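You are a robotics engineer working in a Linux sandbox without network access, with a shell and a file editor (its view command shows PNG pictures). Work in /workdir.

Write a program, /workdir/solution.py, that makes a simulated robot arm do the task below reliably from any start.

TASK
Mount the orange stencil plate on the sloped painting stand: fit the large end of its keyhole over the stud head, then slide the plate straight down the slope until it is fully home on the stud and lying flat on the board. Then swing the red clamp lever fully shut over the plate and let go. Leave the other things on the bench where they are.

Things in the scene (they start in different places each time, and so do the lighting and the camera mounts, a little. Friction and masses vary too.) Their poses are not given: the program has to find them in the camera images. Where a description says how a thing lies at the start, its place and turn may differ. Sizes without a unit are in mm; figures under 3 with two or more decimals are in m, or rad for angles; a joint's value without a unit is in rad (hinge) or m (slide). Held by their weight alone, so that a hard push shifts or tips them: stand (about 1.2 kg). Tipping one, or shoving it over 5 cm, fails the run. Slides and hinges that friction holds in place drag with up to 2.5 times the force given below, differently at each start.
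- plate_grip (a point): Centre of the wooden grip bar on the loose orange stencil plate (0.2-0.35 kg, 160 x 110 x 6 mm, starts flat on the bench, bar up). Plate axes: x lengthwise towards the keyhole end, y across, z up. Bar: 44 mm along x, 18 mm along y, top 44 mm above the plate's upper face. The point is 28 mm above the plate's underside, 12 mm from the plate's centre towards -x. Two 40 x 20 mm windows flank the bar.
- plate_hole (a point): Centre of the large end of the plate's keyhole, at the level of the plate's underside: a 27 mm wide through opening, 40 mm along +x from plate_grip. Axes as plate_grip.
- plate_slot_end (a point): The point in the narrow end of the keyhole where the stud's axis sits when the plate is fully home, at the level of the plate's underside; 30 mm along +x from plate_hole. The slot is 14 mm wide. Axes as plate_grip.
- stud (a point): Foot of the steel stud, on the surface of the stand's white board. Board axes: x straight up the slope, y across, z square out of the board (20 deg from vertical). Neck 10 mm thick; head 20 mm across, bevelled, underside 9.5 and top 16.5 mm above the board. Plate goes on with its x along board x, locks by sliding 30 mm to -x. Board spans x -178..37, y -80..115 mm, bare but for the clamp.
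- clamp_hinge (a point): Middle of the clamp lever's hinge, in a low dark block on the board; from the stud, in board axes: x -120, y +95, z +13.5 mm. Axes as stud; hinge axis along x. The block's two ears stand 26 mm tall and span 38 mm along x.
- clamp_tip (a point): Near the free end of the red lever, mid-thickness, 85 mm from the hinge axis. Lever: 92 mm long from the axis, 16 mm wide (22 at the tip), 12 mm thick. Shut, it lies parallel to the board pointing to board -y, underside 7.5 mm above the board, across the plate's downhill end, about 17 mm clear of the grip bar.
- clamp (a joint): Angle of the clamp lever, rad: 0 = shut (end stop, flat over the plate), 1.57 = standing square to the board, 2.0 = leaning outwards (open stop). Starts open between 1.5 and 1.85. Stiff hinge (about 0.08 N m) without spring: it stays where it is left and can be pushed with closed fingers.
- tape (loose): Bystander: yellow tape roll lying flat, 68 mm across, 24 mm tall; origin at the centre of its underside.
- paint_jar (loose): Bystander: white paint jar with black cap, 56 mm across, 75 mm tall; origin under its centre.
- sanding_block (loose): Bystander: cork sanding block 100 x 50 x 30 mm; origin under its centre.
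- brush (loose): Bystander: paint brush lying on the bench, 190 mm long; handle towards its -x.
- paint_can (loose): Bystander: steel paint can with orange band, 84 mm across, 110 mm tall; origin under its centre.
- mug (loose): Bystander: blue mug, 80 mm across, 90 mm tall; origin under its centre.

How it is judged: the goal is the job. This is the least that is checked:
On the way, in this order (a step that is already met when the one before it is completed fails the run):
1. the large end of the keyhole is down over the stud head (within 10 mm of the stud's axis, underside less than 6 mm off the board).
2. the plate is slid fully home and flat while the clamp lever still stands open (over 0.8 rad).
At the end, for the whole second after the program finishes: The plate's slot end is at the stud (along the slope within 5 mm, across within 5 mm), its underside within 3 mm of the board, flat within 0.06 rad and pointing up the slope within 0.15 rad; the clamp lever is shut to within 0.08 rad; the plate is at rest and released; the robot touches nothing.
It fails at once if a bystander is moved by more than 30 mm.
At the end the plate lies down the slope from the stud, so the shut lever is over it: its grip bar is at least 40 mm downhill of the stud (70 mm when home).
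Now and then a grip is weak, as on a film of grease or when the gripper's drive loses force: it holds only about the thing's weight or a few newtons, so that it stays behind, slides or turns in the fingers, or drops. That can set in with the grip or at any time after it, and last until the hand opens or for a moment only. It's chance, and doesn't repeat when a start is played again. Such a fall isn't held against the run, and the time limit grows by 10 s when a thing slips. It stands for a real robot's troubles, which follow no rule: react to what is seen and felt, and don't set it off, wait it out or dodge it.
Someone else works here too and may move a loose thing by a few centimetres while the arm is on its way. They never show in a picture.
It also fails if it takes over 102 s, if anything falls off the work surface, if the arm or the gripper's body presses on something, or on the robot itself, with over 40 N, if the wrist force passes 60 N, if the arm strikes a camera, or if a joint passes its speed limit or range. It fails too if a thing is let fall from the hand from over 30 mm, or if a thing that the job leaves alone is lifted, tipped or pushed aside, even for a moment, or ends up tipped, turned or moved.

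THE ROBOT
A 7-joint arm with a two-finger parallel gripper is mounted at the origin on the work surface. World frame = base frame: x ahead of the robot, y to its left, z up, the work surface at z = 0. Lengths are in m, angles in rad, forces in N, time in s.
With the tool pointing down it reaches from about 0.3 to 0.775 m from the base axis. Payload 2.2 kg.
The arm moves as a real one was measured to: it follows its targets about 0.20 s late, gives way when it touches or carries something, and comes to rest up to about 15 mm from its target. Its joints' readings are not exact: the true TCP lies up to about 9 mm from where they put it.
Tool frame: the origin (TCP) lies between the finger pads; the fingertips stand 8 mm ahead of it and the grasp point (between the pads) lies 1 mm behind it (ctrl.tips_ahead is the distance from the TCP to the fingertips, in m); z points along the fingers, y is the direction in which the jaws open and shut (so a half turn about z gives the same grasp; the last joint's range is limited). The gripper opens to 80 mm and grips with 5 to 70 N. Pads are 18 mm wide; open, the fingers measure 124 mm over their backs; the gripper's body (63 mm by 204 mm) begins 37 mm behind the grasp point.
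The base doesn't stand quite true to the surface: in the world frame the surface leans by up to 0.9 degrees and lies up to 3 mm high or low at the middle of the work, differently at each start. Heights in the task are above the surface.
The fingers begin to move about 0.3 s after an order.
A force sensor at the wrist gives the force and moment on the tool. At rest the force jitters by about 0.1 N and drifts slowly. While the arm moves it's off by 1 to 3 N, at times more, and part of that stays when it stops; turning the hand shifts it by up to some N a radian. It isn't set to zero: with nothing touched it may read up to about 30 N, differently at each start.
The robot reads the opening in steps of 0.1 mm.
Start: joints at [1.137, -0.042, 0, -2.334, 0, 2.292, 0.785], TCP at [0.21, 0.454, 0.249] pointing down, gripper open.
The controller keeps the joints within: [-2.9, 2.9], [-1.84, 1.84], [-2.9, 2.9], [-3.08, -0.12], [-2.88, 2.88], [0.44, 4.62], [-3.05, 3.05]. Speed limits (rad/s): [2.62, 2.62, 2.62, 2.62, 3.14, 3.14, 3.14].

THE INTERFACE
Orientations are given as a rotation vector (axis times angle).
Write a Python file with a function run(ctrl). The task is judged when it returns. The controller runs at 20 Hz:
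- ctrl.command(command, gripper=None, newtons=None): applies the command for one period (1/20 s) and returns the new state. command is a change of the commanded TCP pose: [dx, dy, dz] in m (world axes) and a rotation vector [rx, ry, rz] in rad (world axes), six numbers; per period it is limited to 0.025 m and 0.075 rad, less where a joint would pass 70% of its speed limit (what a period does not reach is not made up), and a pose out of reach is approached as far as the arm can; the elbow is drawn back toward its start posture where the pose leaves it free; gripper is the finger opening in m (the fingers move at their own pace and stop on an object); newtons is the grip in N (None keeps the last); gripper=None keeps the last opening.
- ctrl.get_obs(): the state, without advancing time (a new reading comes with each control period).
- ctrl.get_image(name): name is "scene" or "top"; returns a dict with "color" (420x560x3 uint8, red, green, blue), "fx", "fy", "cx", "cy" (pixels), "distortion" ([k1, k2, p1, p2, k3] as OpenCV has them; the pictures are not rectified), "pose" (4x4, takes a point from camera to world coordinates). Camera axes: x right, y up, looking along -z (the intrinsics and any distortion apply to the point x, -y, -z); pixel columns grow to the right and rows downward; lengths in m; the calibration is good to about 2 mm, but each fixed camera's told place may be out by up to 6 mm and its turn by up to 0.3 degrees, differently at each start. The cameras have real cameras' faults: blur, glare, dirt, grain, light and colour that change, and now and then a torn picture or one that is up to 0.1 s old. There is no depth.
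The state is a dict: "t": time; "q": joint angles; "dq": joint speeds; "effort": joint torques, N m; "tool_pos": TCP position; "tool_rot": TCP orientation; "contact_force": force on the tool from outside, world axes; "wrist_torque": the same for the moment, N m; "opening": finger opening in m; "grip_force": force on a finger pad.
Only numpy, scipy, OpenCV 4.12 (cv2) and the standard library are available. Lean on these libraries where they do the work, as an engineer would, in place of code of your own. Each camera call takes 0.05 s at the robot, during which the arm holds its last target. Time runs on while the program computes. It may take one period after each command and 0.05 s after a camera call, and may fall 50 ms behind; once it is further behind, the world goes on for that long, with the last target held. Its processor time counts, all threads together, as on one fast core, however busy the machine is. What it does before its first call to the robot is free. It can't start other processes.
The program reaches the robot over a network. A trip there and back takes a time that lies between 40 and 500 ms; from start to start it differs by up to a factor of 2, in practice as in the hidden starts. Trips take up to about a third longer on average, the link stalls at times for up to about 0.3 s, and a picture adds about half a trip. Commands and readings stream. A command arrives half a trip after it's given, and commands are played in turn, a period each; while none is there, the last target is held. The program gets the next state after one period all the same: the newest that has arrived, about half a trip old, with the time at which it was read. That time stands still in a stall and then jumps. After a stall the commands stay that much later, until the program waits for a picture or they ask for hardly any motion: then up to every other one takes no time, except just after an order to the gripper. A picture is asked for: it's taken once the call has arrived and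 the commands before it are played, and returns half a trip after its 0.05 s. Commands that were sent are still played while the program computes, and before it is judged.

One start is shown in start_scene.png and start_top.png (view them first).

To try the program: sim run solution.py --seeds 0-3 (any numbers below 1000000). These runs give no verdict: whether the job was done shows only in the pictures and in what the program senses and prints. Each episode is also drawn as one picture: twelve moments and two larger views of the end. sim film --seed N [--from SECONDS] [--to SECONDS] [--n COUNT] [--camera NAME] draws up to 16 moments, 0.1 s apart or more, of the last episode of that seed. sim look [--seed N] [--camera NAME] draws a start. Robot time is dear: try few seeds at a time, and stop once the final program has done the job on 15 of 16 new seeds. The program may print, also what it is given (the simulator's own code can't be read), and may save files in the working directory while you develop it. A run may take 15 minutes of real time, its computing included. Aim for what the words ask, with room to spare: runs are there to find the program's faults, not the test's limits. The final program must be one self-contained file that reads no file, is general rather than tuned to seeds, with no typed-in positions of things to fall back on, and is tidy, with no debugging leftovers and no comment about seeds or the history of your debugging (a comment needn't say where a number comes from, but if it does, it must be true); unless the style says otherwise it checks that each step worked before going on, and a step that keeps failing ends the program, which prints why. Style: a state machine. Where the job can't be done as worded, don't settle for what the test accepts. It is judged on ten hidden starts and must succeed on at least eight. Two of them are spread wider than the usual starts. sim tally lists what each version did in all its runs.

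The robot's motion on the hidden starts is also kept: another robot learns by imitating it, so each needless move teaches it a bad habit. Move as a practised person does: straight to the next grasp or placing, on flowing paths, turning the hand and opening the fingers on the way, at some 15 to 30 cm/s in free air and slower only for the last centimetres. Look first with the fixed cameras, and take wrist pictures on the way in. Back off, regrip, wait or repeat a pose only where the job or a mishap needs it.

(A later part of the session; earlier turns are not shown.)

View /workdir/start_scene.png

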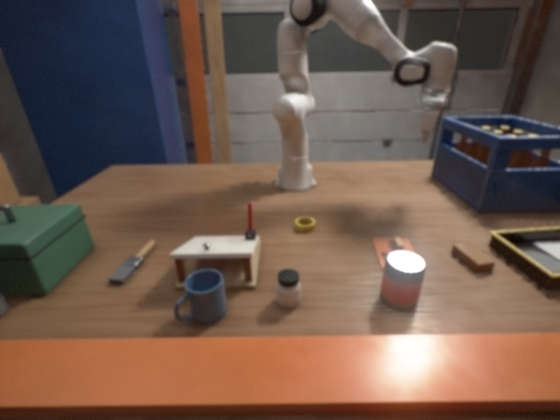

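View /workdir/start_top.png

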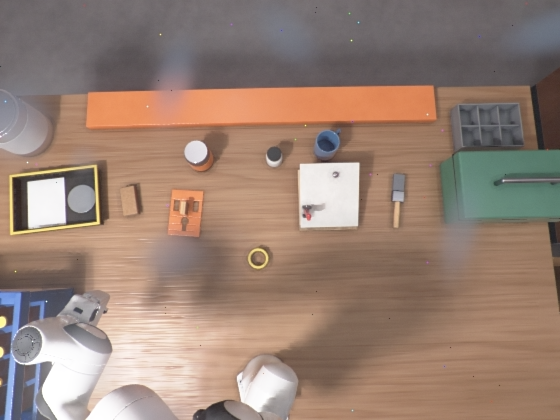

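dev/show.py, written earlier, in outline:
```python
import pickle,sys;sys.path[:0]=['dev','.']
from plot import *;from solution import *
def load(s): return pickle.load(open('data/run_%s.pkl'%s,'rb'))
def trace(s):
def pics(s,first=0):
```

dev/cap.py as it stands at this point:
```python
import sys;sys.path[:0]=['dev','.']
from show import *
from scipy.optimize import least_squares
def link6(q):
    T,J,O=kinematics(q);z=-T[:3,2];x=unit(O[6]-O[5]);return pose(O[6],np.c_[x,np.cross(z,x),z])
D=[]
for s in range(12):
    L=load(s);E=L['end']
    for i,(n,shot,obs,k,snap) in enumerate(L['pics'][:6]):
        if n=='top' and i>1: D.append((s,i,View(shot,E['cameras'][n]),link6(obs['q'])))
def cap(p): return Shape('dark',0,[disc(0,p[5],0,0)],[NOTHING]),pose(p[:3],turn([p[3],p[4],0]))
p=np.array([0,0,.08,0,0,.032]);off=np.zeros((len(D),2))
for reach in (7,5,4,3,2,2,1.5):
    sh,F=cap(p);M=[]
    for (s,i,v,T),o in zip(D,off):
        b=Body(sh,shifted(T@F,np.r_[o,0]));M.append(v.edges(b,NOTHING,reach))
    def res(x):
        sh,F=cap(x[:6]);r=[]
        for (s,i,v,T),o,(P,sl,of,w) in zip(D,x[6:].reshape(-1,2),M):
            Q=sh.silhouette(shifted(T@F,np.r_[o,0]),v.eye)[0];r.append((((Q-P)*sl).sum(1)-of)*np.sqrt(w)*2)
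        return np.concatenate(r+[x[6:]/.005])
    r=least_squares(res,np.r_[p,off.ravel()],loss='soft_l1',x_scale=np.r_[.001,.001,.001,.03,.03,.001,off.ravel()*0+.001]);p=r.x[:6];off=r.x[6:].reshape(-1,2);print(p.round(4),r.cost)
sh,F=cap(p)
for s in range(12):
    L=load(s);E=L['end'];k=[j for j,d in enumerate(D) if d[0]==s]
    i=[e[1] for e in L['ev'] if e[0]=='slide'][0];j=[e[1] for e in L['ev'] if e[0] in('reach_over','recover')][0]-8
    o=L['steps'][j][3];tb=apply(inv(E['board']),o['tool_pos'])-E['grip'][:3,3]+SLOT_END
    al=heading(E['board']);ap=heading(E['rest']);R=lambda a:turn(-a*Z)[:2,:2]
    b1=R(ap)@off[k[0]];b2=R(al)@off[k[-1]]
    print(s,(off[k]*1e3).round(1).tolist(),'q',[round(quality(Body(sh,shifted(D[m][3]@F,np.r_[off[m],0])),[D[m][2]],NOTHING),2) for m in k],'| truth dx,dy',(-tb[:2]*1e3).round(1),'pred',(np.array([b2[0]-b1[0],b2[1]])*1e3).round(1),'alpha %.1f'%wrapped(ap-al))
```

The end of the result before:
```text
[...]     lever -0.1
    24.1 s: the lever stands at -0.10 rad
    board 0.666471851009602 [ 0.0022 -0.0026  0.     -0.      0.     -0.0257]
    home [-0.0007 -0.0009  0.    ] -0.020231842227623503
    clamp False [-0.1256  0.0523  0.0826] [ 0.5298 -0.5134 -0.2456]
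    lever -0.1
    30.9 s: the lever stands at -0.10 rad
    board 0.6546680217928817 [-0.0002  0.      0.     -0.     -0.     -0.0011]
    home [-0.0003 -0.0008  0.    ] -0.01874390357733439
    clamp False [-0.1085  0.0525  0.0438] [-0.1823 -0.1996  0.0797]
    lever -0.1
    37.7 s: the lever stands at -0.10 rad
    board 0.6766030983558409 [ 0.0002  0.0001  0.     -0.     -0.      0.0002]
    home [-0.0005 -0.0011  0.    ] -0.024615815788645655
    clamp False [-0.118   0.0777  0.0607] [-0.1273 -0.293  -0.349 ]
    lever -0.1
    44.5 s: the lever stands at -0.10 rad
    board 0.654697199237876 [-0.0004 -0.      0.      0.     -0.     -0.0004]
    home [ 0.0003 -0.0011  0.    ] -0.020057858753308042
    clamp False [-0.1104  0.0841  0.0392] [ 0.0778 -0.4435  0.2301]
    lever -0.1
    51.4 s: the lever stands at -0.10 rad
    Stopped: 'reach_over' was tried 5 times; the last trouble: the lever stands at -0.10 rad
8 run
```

```bash
cd /workdir; python - <<'E'
import sys;sys.path[:0]=['dev','.']
from show import *
P=[]
for s in ('18','16'):
    L=load(s);S=L['steps'];tr=trace(s);t=tr[0][1]
    P+=[tr[0],tr[1],tr[3],('q',t,[x[3]['q'] for x in S]),('sent-goal',t,[difference(x[1],x[0])[:3]*1e3 for x in S])]
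plot(P,'dev/p.png',W=1900,H=200)
p=pics('16',4);tile(p[:7]+p[-9:-7]+p[-6:],'dev/q.png')
E
```

View /workdir/dev/p.png

View /workdir/dev/q.png

```text
[('survey', 0, 0.0), ('approach', 0, 0.825), ('grasp', 44, 5.0), ('carry', 86, 7.175), ('align', 163, 11.0333), ('hook', 163, 12.0333), ('slide', 207, 14.35), ('reach_over', 260, 16.9917), ('clamp', 295, 19.2917), ('reach_over', 380, 24.0833), ('clamp', 410, 26.0583), ('reach_over', 495, 30.8667), ('clamp', 525, 32.9833), ('reach_over', 610, 37.7417), ('clamp', 640, 39.7667), ('reach_over', 725, 44.5333), ('clamp', 755, 46.55)]
[('survey', 0, 0.0), ('approach', 0, 0.5833), ('grasp', 48, 4.4667), ('carry', 86, 6.475), ('align', 163, 10.325), ('hook', 163, 11.1333), ('slide', 211, 13.6667), ('reach_over', 264, 16.3167), ('recover', 300, 19.25), ('approach', 324, 21.1917), ('grasp', 395, 26.4917), ('carry', 432, 28.4083), ('align', 475, 30.5333), ('hook', 475, 31.2833), ('slide', 513, 33.2833), ('reach_over', 555, 35.4), ('clamp', 591, 37.6083), ('reach_over', 670, 42.1), ('clamp', 699, 43.8917), ('reach_over', 776, 48.325), ('clamp', 806, 50.2333)]
```

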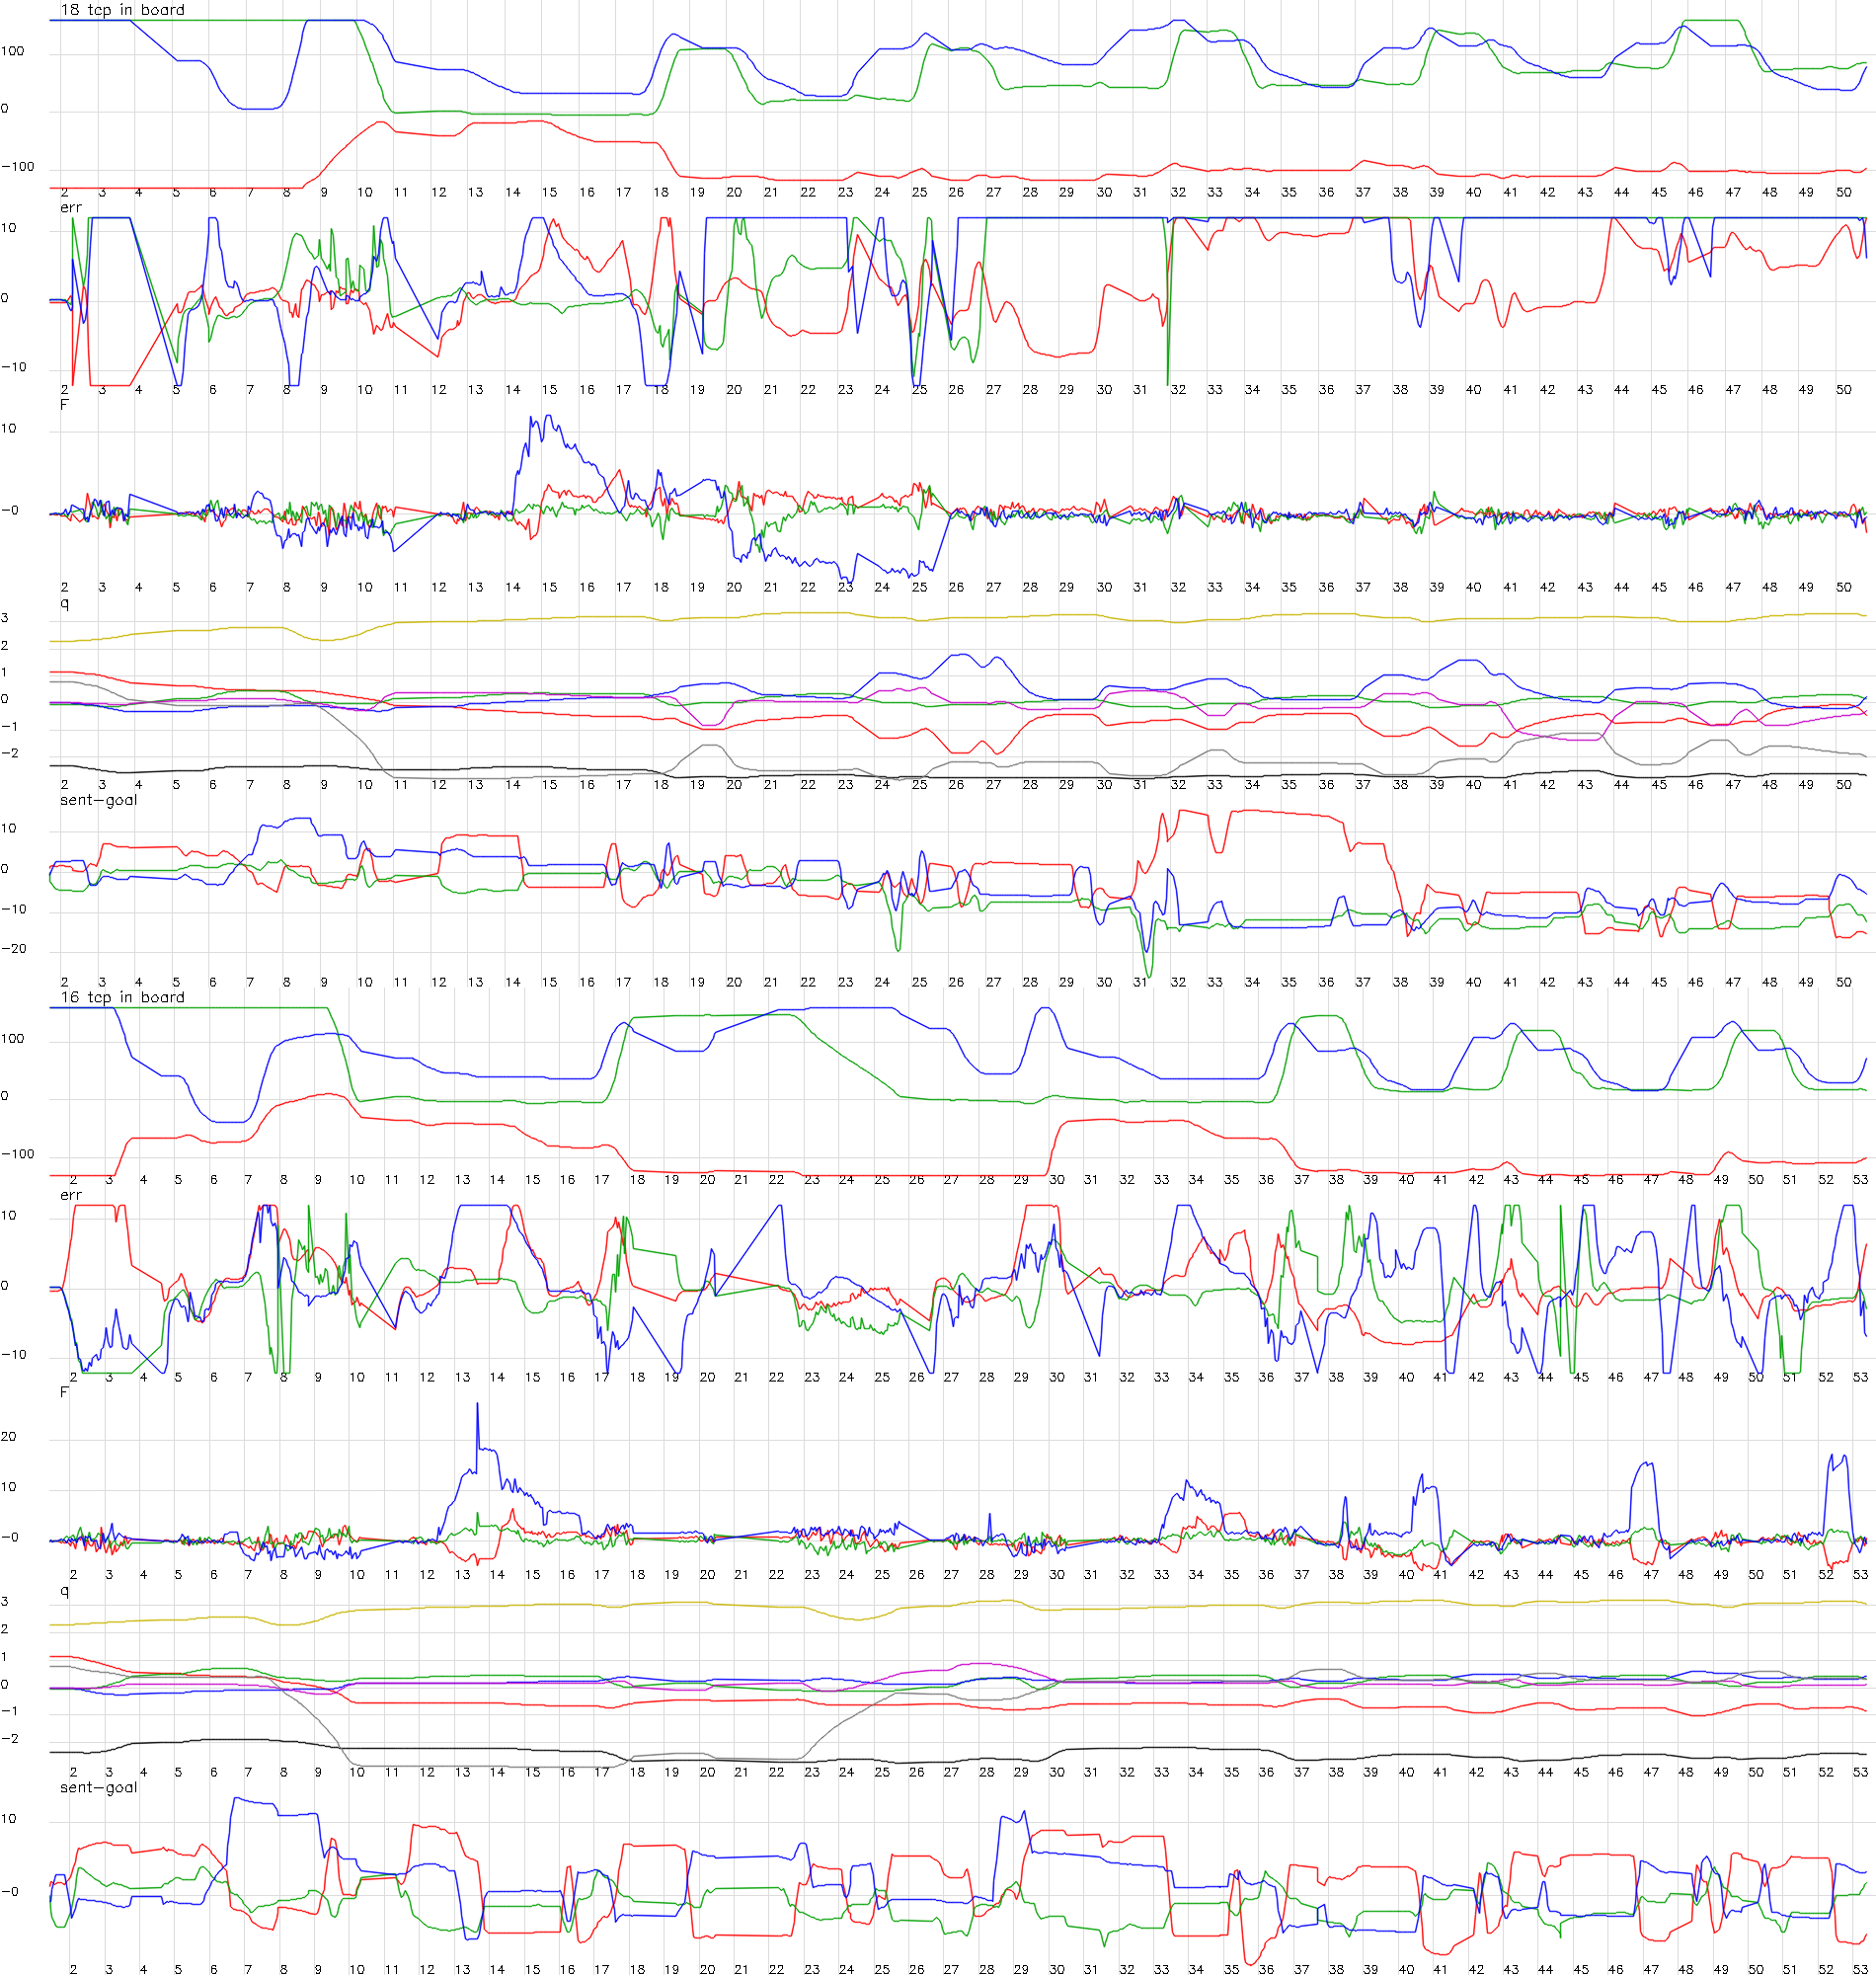

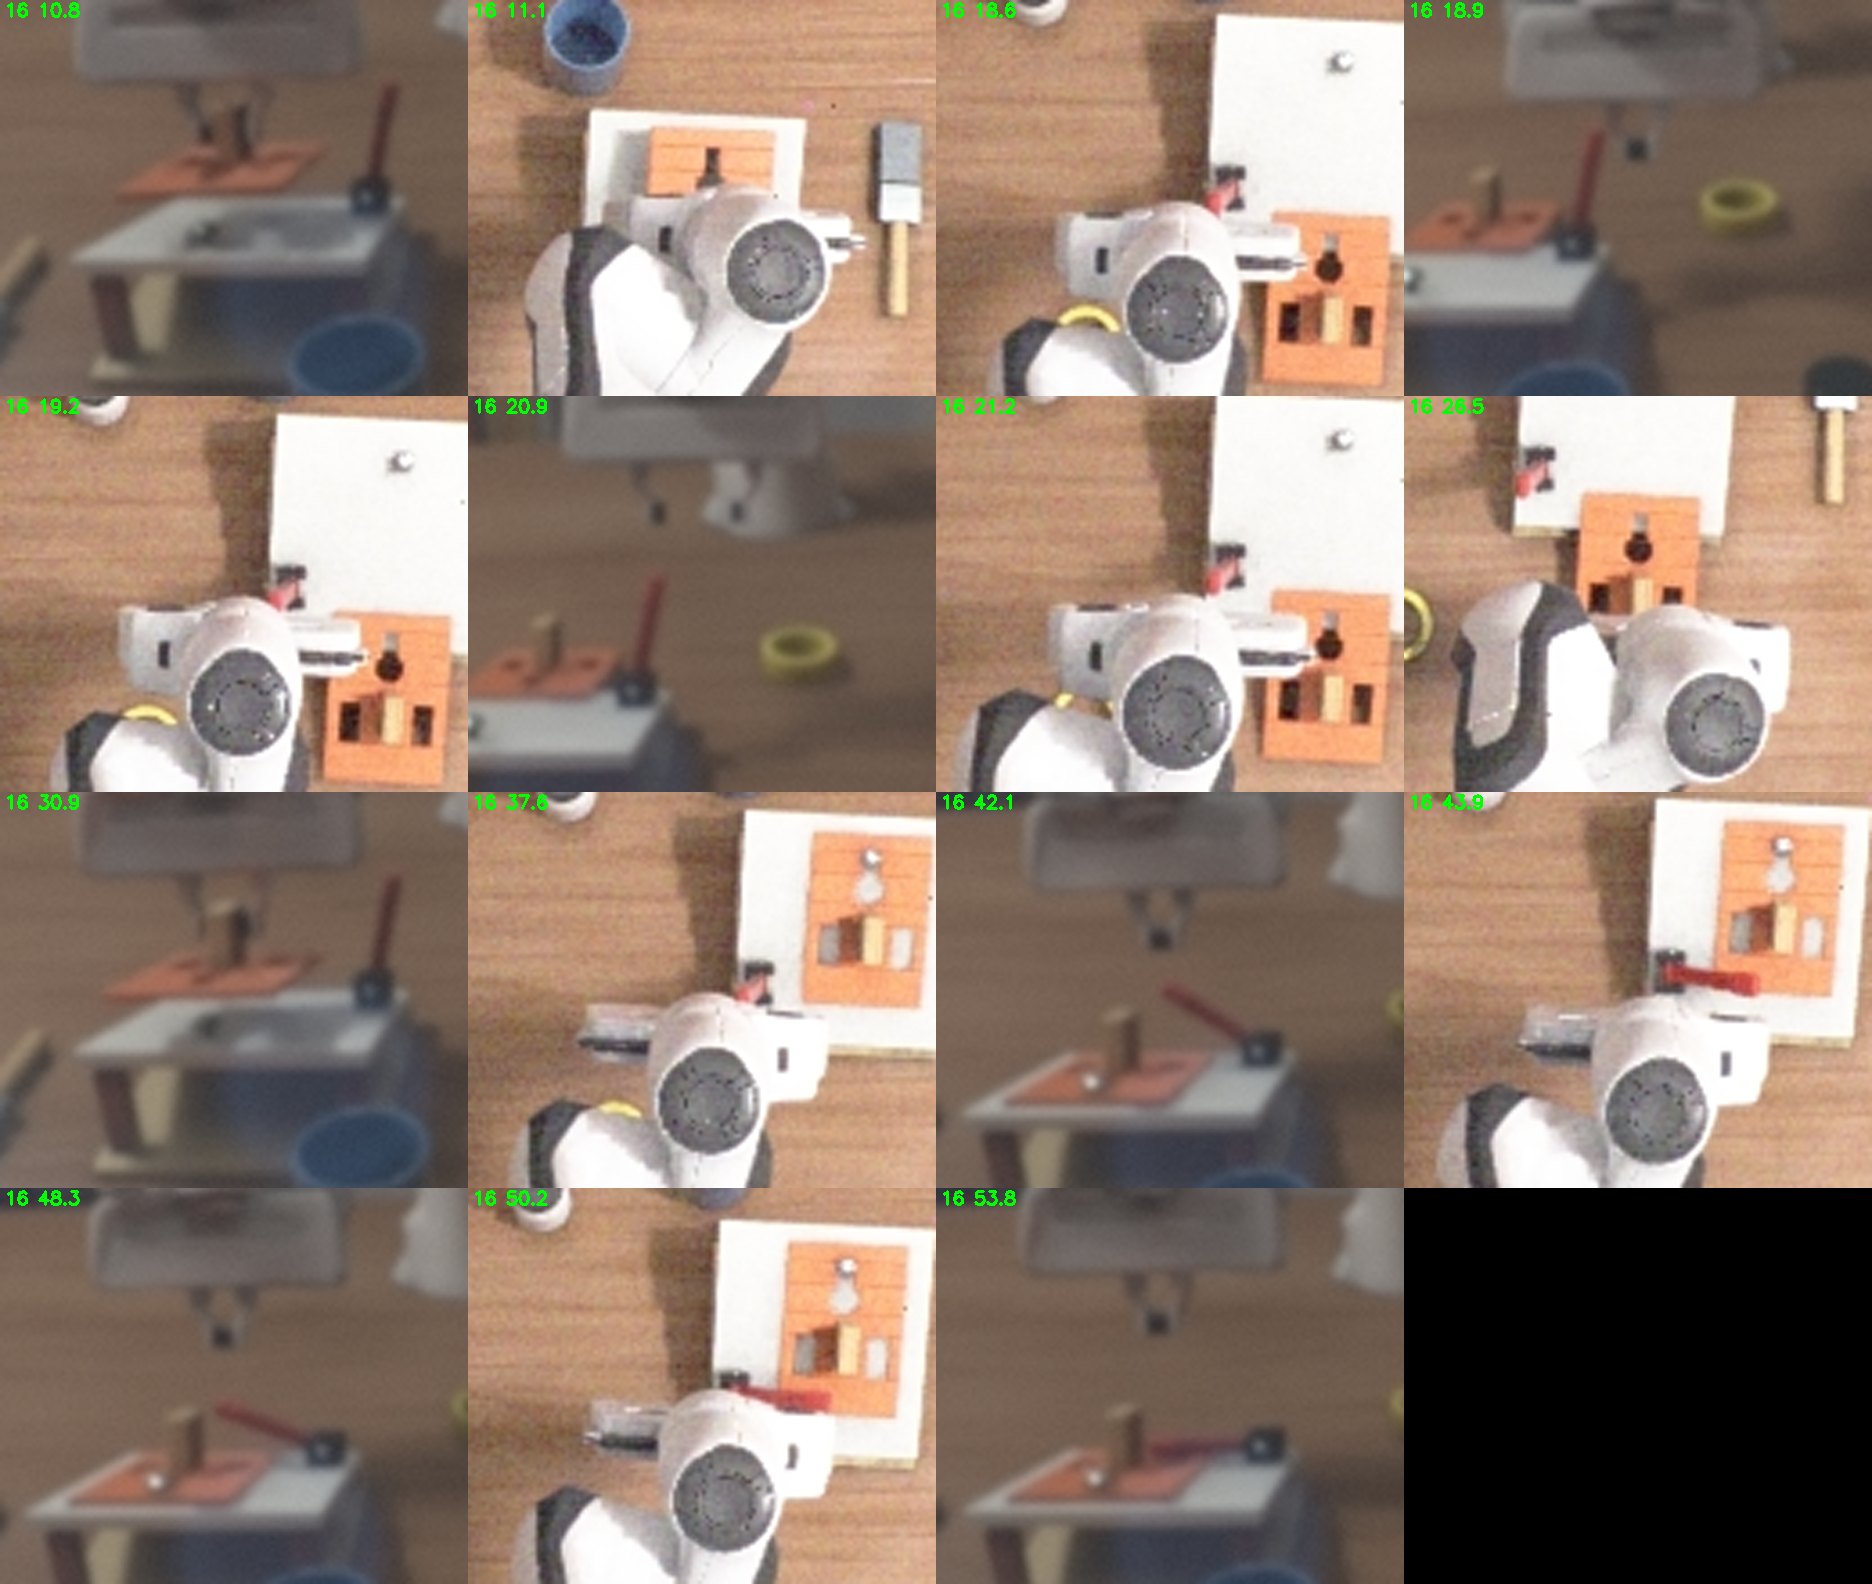

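```bash
cd /workdir; cat > dev/ik.py <<'E'
import sys;sys.path[:0]=['dev','.']
from show import *
Ls={s:load(s)['steps'][:n] for s,n in (('14',400),('16',800),('18',300),('6',400),('17',400))}
for s,S in Ls.items(): print(s,np.abs([x[3]['q'][6] for x in S]).max())
def replay(S,W,k,lam,its):
    q=S[0][3]['q'].copy();Q=[]
    for x in S:
        for i in range(its):
            T,J,_=kinematics(q);I=J.T@inv(J@J.T+lam*np.eye(6));p=k/its*W*(POSTURE-q);q=q+p+I@(difference(x[1],T)-J@p)
        Q.append(q)
    return np.array(Q)
for W in ([0,1,1,1,1,1,0],[0,0,1,0,0,0,0],[0,0,1,0,1,0,0],[0,1,1,1,0,0,0]):
  for k in (.02,.03):
    for lam,its in ((1e-5,1),(1e-3,2)):
        print(W,k,lam,[np.sqrt(np.mean((replay(S,np.array(W),k,lam,its)[:-8]-[x[3]['q'] for x in S[8:]])[:,[2,4]]**2,0)).round(2).tolist() for S in Ls.values()])
for s in list(range(0,19)):
    L=load(s);E=L['end'];j=[e[1] for e in L['ev'] if e[0] in('reach_over','recover') and e[1]>[e[1] for e in L['ev'] if e[0]=='slide'][0]][0]-8
    tb=apply(inv(E['board']),L['steps'][j][3]['tool_pos'])-E['grip'][:3,3]+SLOT_END
    print(s,(tb*1e3).round(1),'alpha %.1f'%wrapped(heading(E['rest'])-heading(E['board'])),'r %.2f'%norm(E['board'][:2,3]))
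E
OMP_NUM_THREADS=1 python dev/ik.py
python - <<'E'
import sys;sys.path[:0]=['dev','.']
from show import *
class Fake(Arm):
    def __init__(s,o): s.obs=o
L=load(16);E=L['end'];p=L['pics'][5];top=View(p[1],E['cameras']['top']);o=p[2];exp=pose(o['tool_pos'],turn(o['tool_rot']))@p[4]['in_hand'];scr=Fake(o).solid()
for f in candidates([top],PLATE,exp,around(.05),[np.eye(3)],2,scr):
    b=Body(PLATE,f,(.012,.012,0,0,0,.02),exp[:3,:3]);print((inv(exp)@f)[:3,3]);fit([b],[top],scr);print((inv(exp)@b.frame)[:3,3],quality(b,[top],scr),len(top.clarity(b,scr)))
im=(p[1]['color'][...,::-1]*(.6+.4*top.clear_of(scr))[...,None]).astype(np.uint8);cv2.imwrite('dev/q.png',cv2.resize(im[120:420,200:500],None,fx=3,fy=3))
E
```

View /workdir/dev/q.png

```text
14 2.8345541557024196
16 2.9085294575662313
18 2.7935776372995154
6 1.5780232703322523
17 1.645640004839564
[0, 1, 1, 1, 1, 1, 0] 0.02 1e-05 [[0.02, 0.05], [0.04, 0.06], [0.07, 0.12], [0.07, 0.08], [0.08, 0.08]]
[0, 1, 1, 1, 1, 1, 0] 0.02 0.001 [[0.02, 0.05], [0.04, 0.05], [0.08, 0.11], [0.07, 0.08], [0.08, 0.07]]
[0, 1, 1, 1, 1, 1, 0] 0.03 1e-05 [[0.05, 0.05], [0.02, 0.04], [0.04, 0.08], [0.03, 0.07], [0.04, 0.06]]
[0, 1, 1, 1, 1, 1, 0] 0.03 0.001 [[0.05, 0.05], [0.02, 0.04], [0.04, 0.07], [0.03, 0.07], [0.04, 0.06]]
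[0, 0, 1, 0, 0, 0, 0] 0.02 1e-05 [[0.14, 0.11], [0.11, 0.14], [0.19, 0.29], [0.16, 0.11], [0.25, 0.16]]
[0, 0, 1, 0, 0, 0, 0] 0.02 0.001 [[0.14, 0.11], [0.11, 0.14], [0.19, 0.29], [0.16, 0.11], [0.25, 0.16]]
[0, 0, 1, 0, 0, 0, 0] 0.03 1e-05 [[0.13, 0.1], [0.14, 0.18], [0.15, 0.23], [0.16, 0.1], [0.26, 0.17]]
[0, 0, 1, 0, 0, 0, 0] 0.03 0.001 [[0.13, 0.1], [0.14, 0.18], [0.15, 0.23], [0.15, 0.1], [0.26, 0.17]]
[0, 0, 1, 0, 1, 0, 0] 0.02 1e-05 [[0.03, 0.05], [0.06, 0.08], [0.07, 0.11], [0.08, 0.07], [0.09, 0.09]]
[0, 0, 1, 0, 1, 0, 0] 0.02 0.001 [[0.03, 0.05], [0.05, 0.07], [0.07, 0.1], [0.08, 0.07], [0.09, 0.09]]
[0, 0, 1, 0, 1, 0, 0] 0.03 1e-05 [[0.06, 0.07], [0.04, 0.06], [0.04, 0.08], [0.08, 0.07], [0.1, 0.14]]
[0, 0, 1, 0, 1, 0, 0] 0.03 0.001 [[0.06, 0.07], [0.03, 0.06], [0.04, 0.07], [0.08, 0.07], [0.09, 0.14]]
[0, 1, 1, 1, 0, 0, 0] 0.02 1e-05 [[0.13, 0.1], [0.11, 0.14], [0.19, 0.28], [0.16, 0.11], [0.26, 0.17]]
[0, 1, 1, 1, 0, 0, 0] 0.02 0.001 [[0.13, 0.1], [0.11, 0.14], [0.18, 0.28], [0.16, 0.11], [0.25, 0.17]]
[0, 1, 1, 1, 0, 0, 0] 0.03 1e-05 [[0.12, 0.09], [0.14, 0.19], [0.15, 0.22], [0.16, 0.1], [0.27, 0.18]]
[0, 1, 1, 1, 0, 0, 0] 0.03 0.001 [[0.12, 0.09], [0.14, 0.19], [0.14, 0.22], [0.16, 0.1], [0.27, 0.18]]
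0 [ 1.1  2.1 -5.6] alpha -0.6 r 0.64
1 [  3.6 -12.9  -3. ] alpha -1.8 r 0.67
2 [1.7 2.4 6.6] alpha 1.9 r 0.64
3 [-2.1 -5.2 12.1] alpha 0.8 r 0.67
4 [6.5 4.2 0.9] alpha -1.9 r 0.65
5 [ 5.6 -3.6 -5.1] alpha 1.5 r 0.59
6 [17.1  7.4 -8. ] alpha -2.7 r 0.51
7 [-2.7 -4.9  0.5] alpha 0.7 r 0.67
8 [6.7 4.1 0.1] alpha -2.5 r 0.62
9 [ 11.1 -10.2   1.4] alpha 2.1 r 0.60
10 [ 4.4 -0.9 -6.3] alpha -1.7 r 0.64
11 [ 7.7  7.3 -3.2] alpha -1.3 r 0.63
12 [ 5.4 -2.9  4.2] alpha 1.4 r 0.69
13 [  4.4 -11.1   3.8] alpha 1.0 r 0.61
14 [ -0.7 -10.6   6.5] alpha -2.1 r 0.65
15 [4.7 1.9 2.1] alpha 2.6 r 0.58
16 [-15.4  -3.7   0.9] alpha -2.4 r 0.67
17 [12.4  2.3 -8.5] alpha -2.2 r 0.56
18 [14.7 -4.6 -3.2] alpha -1.8 r 0.61
[-2.20000000e-02  6.00000000e-03 -2.77555756e-17]
[-2.36860779e-02  4.42372103e-03 -2.77555756e-17] 0.6202677778182638 23
[ 4.20000000e-02  3.00000000e-02 -5.55111512e-17]
[ 4.13849751e-02  3.53373767e-02 -5.55111512e-17] 0.133356033204353 72
```

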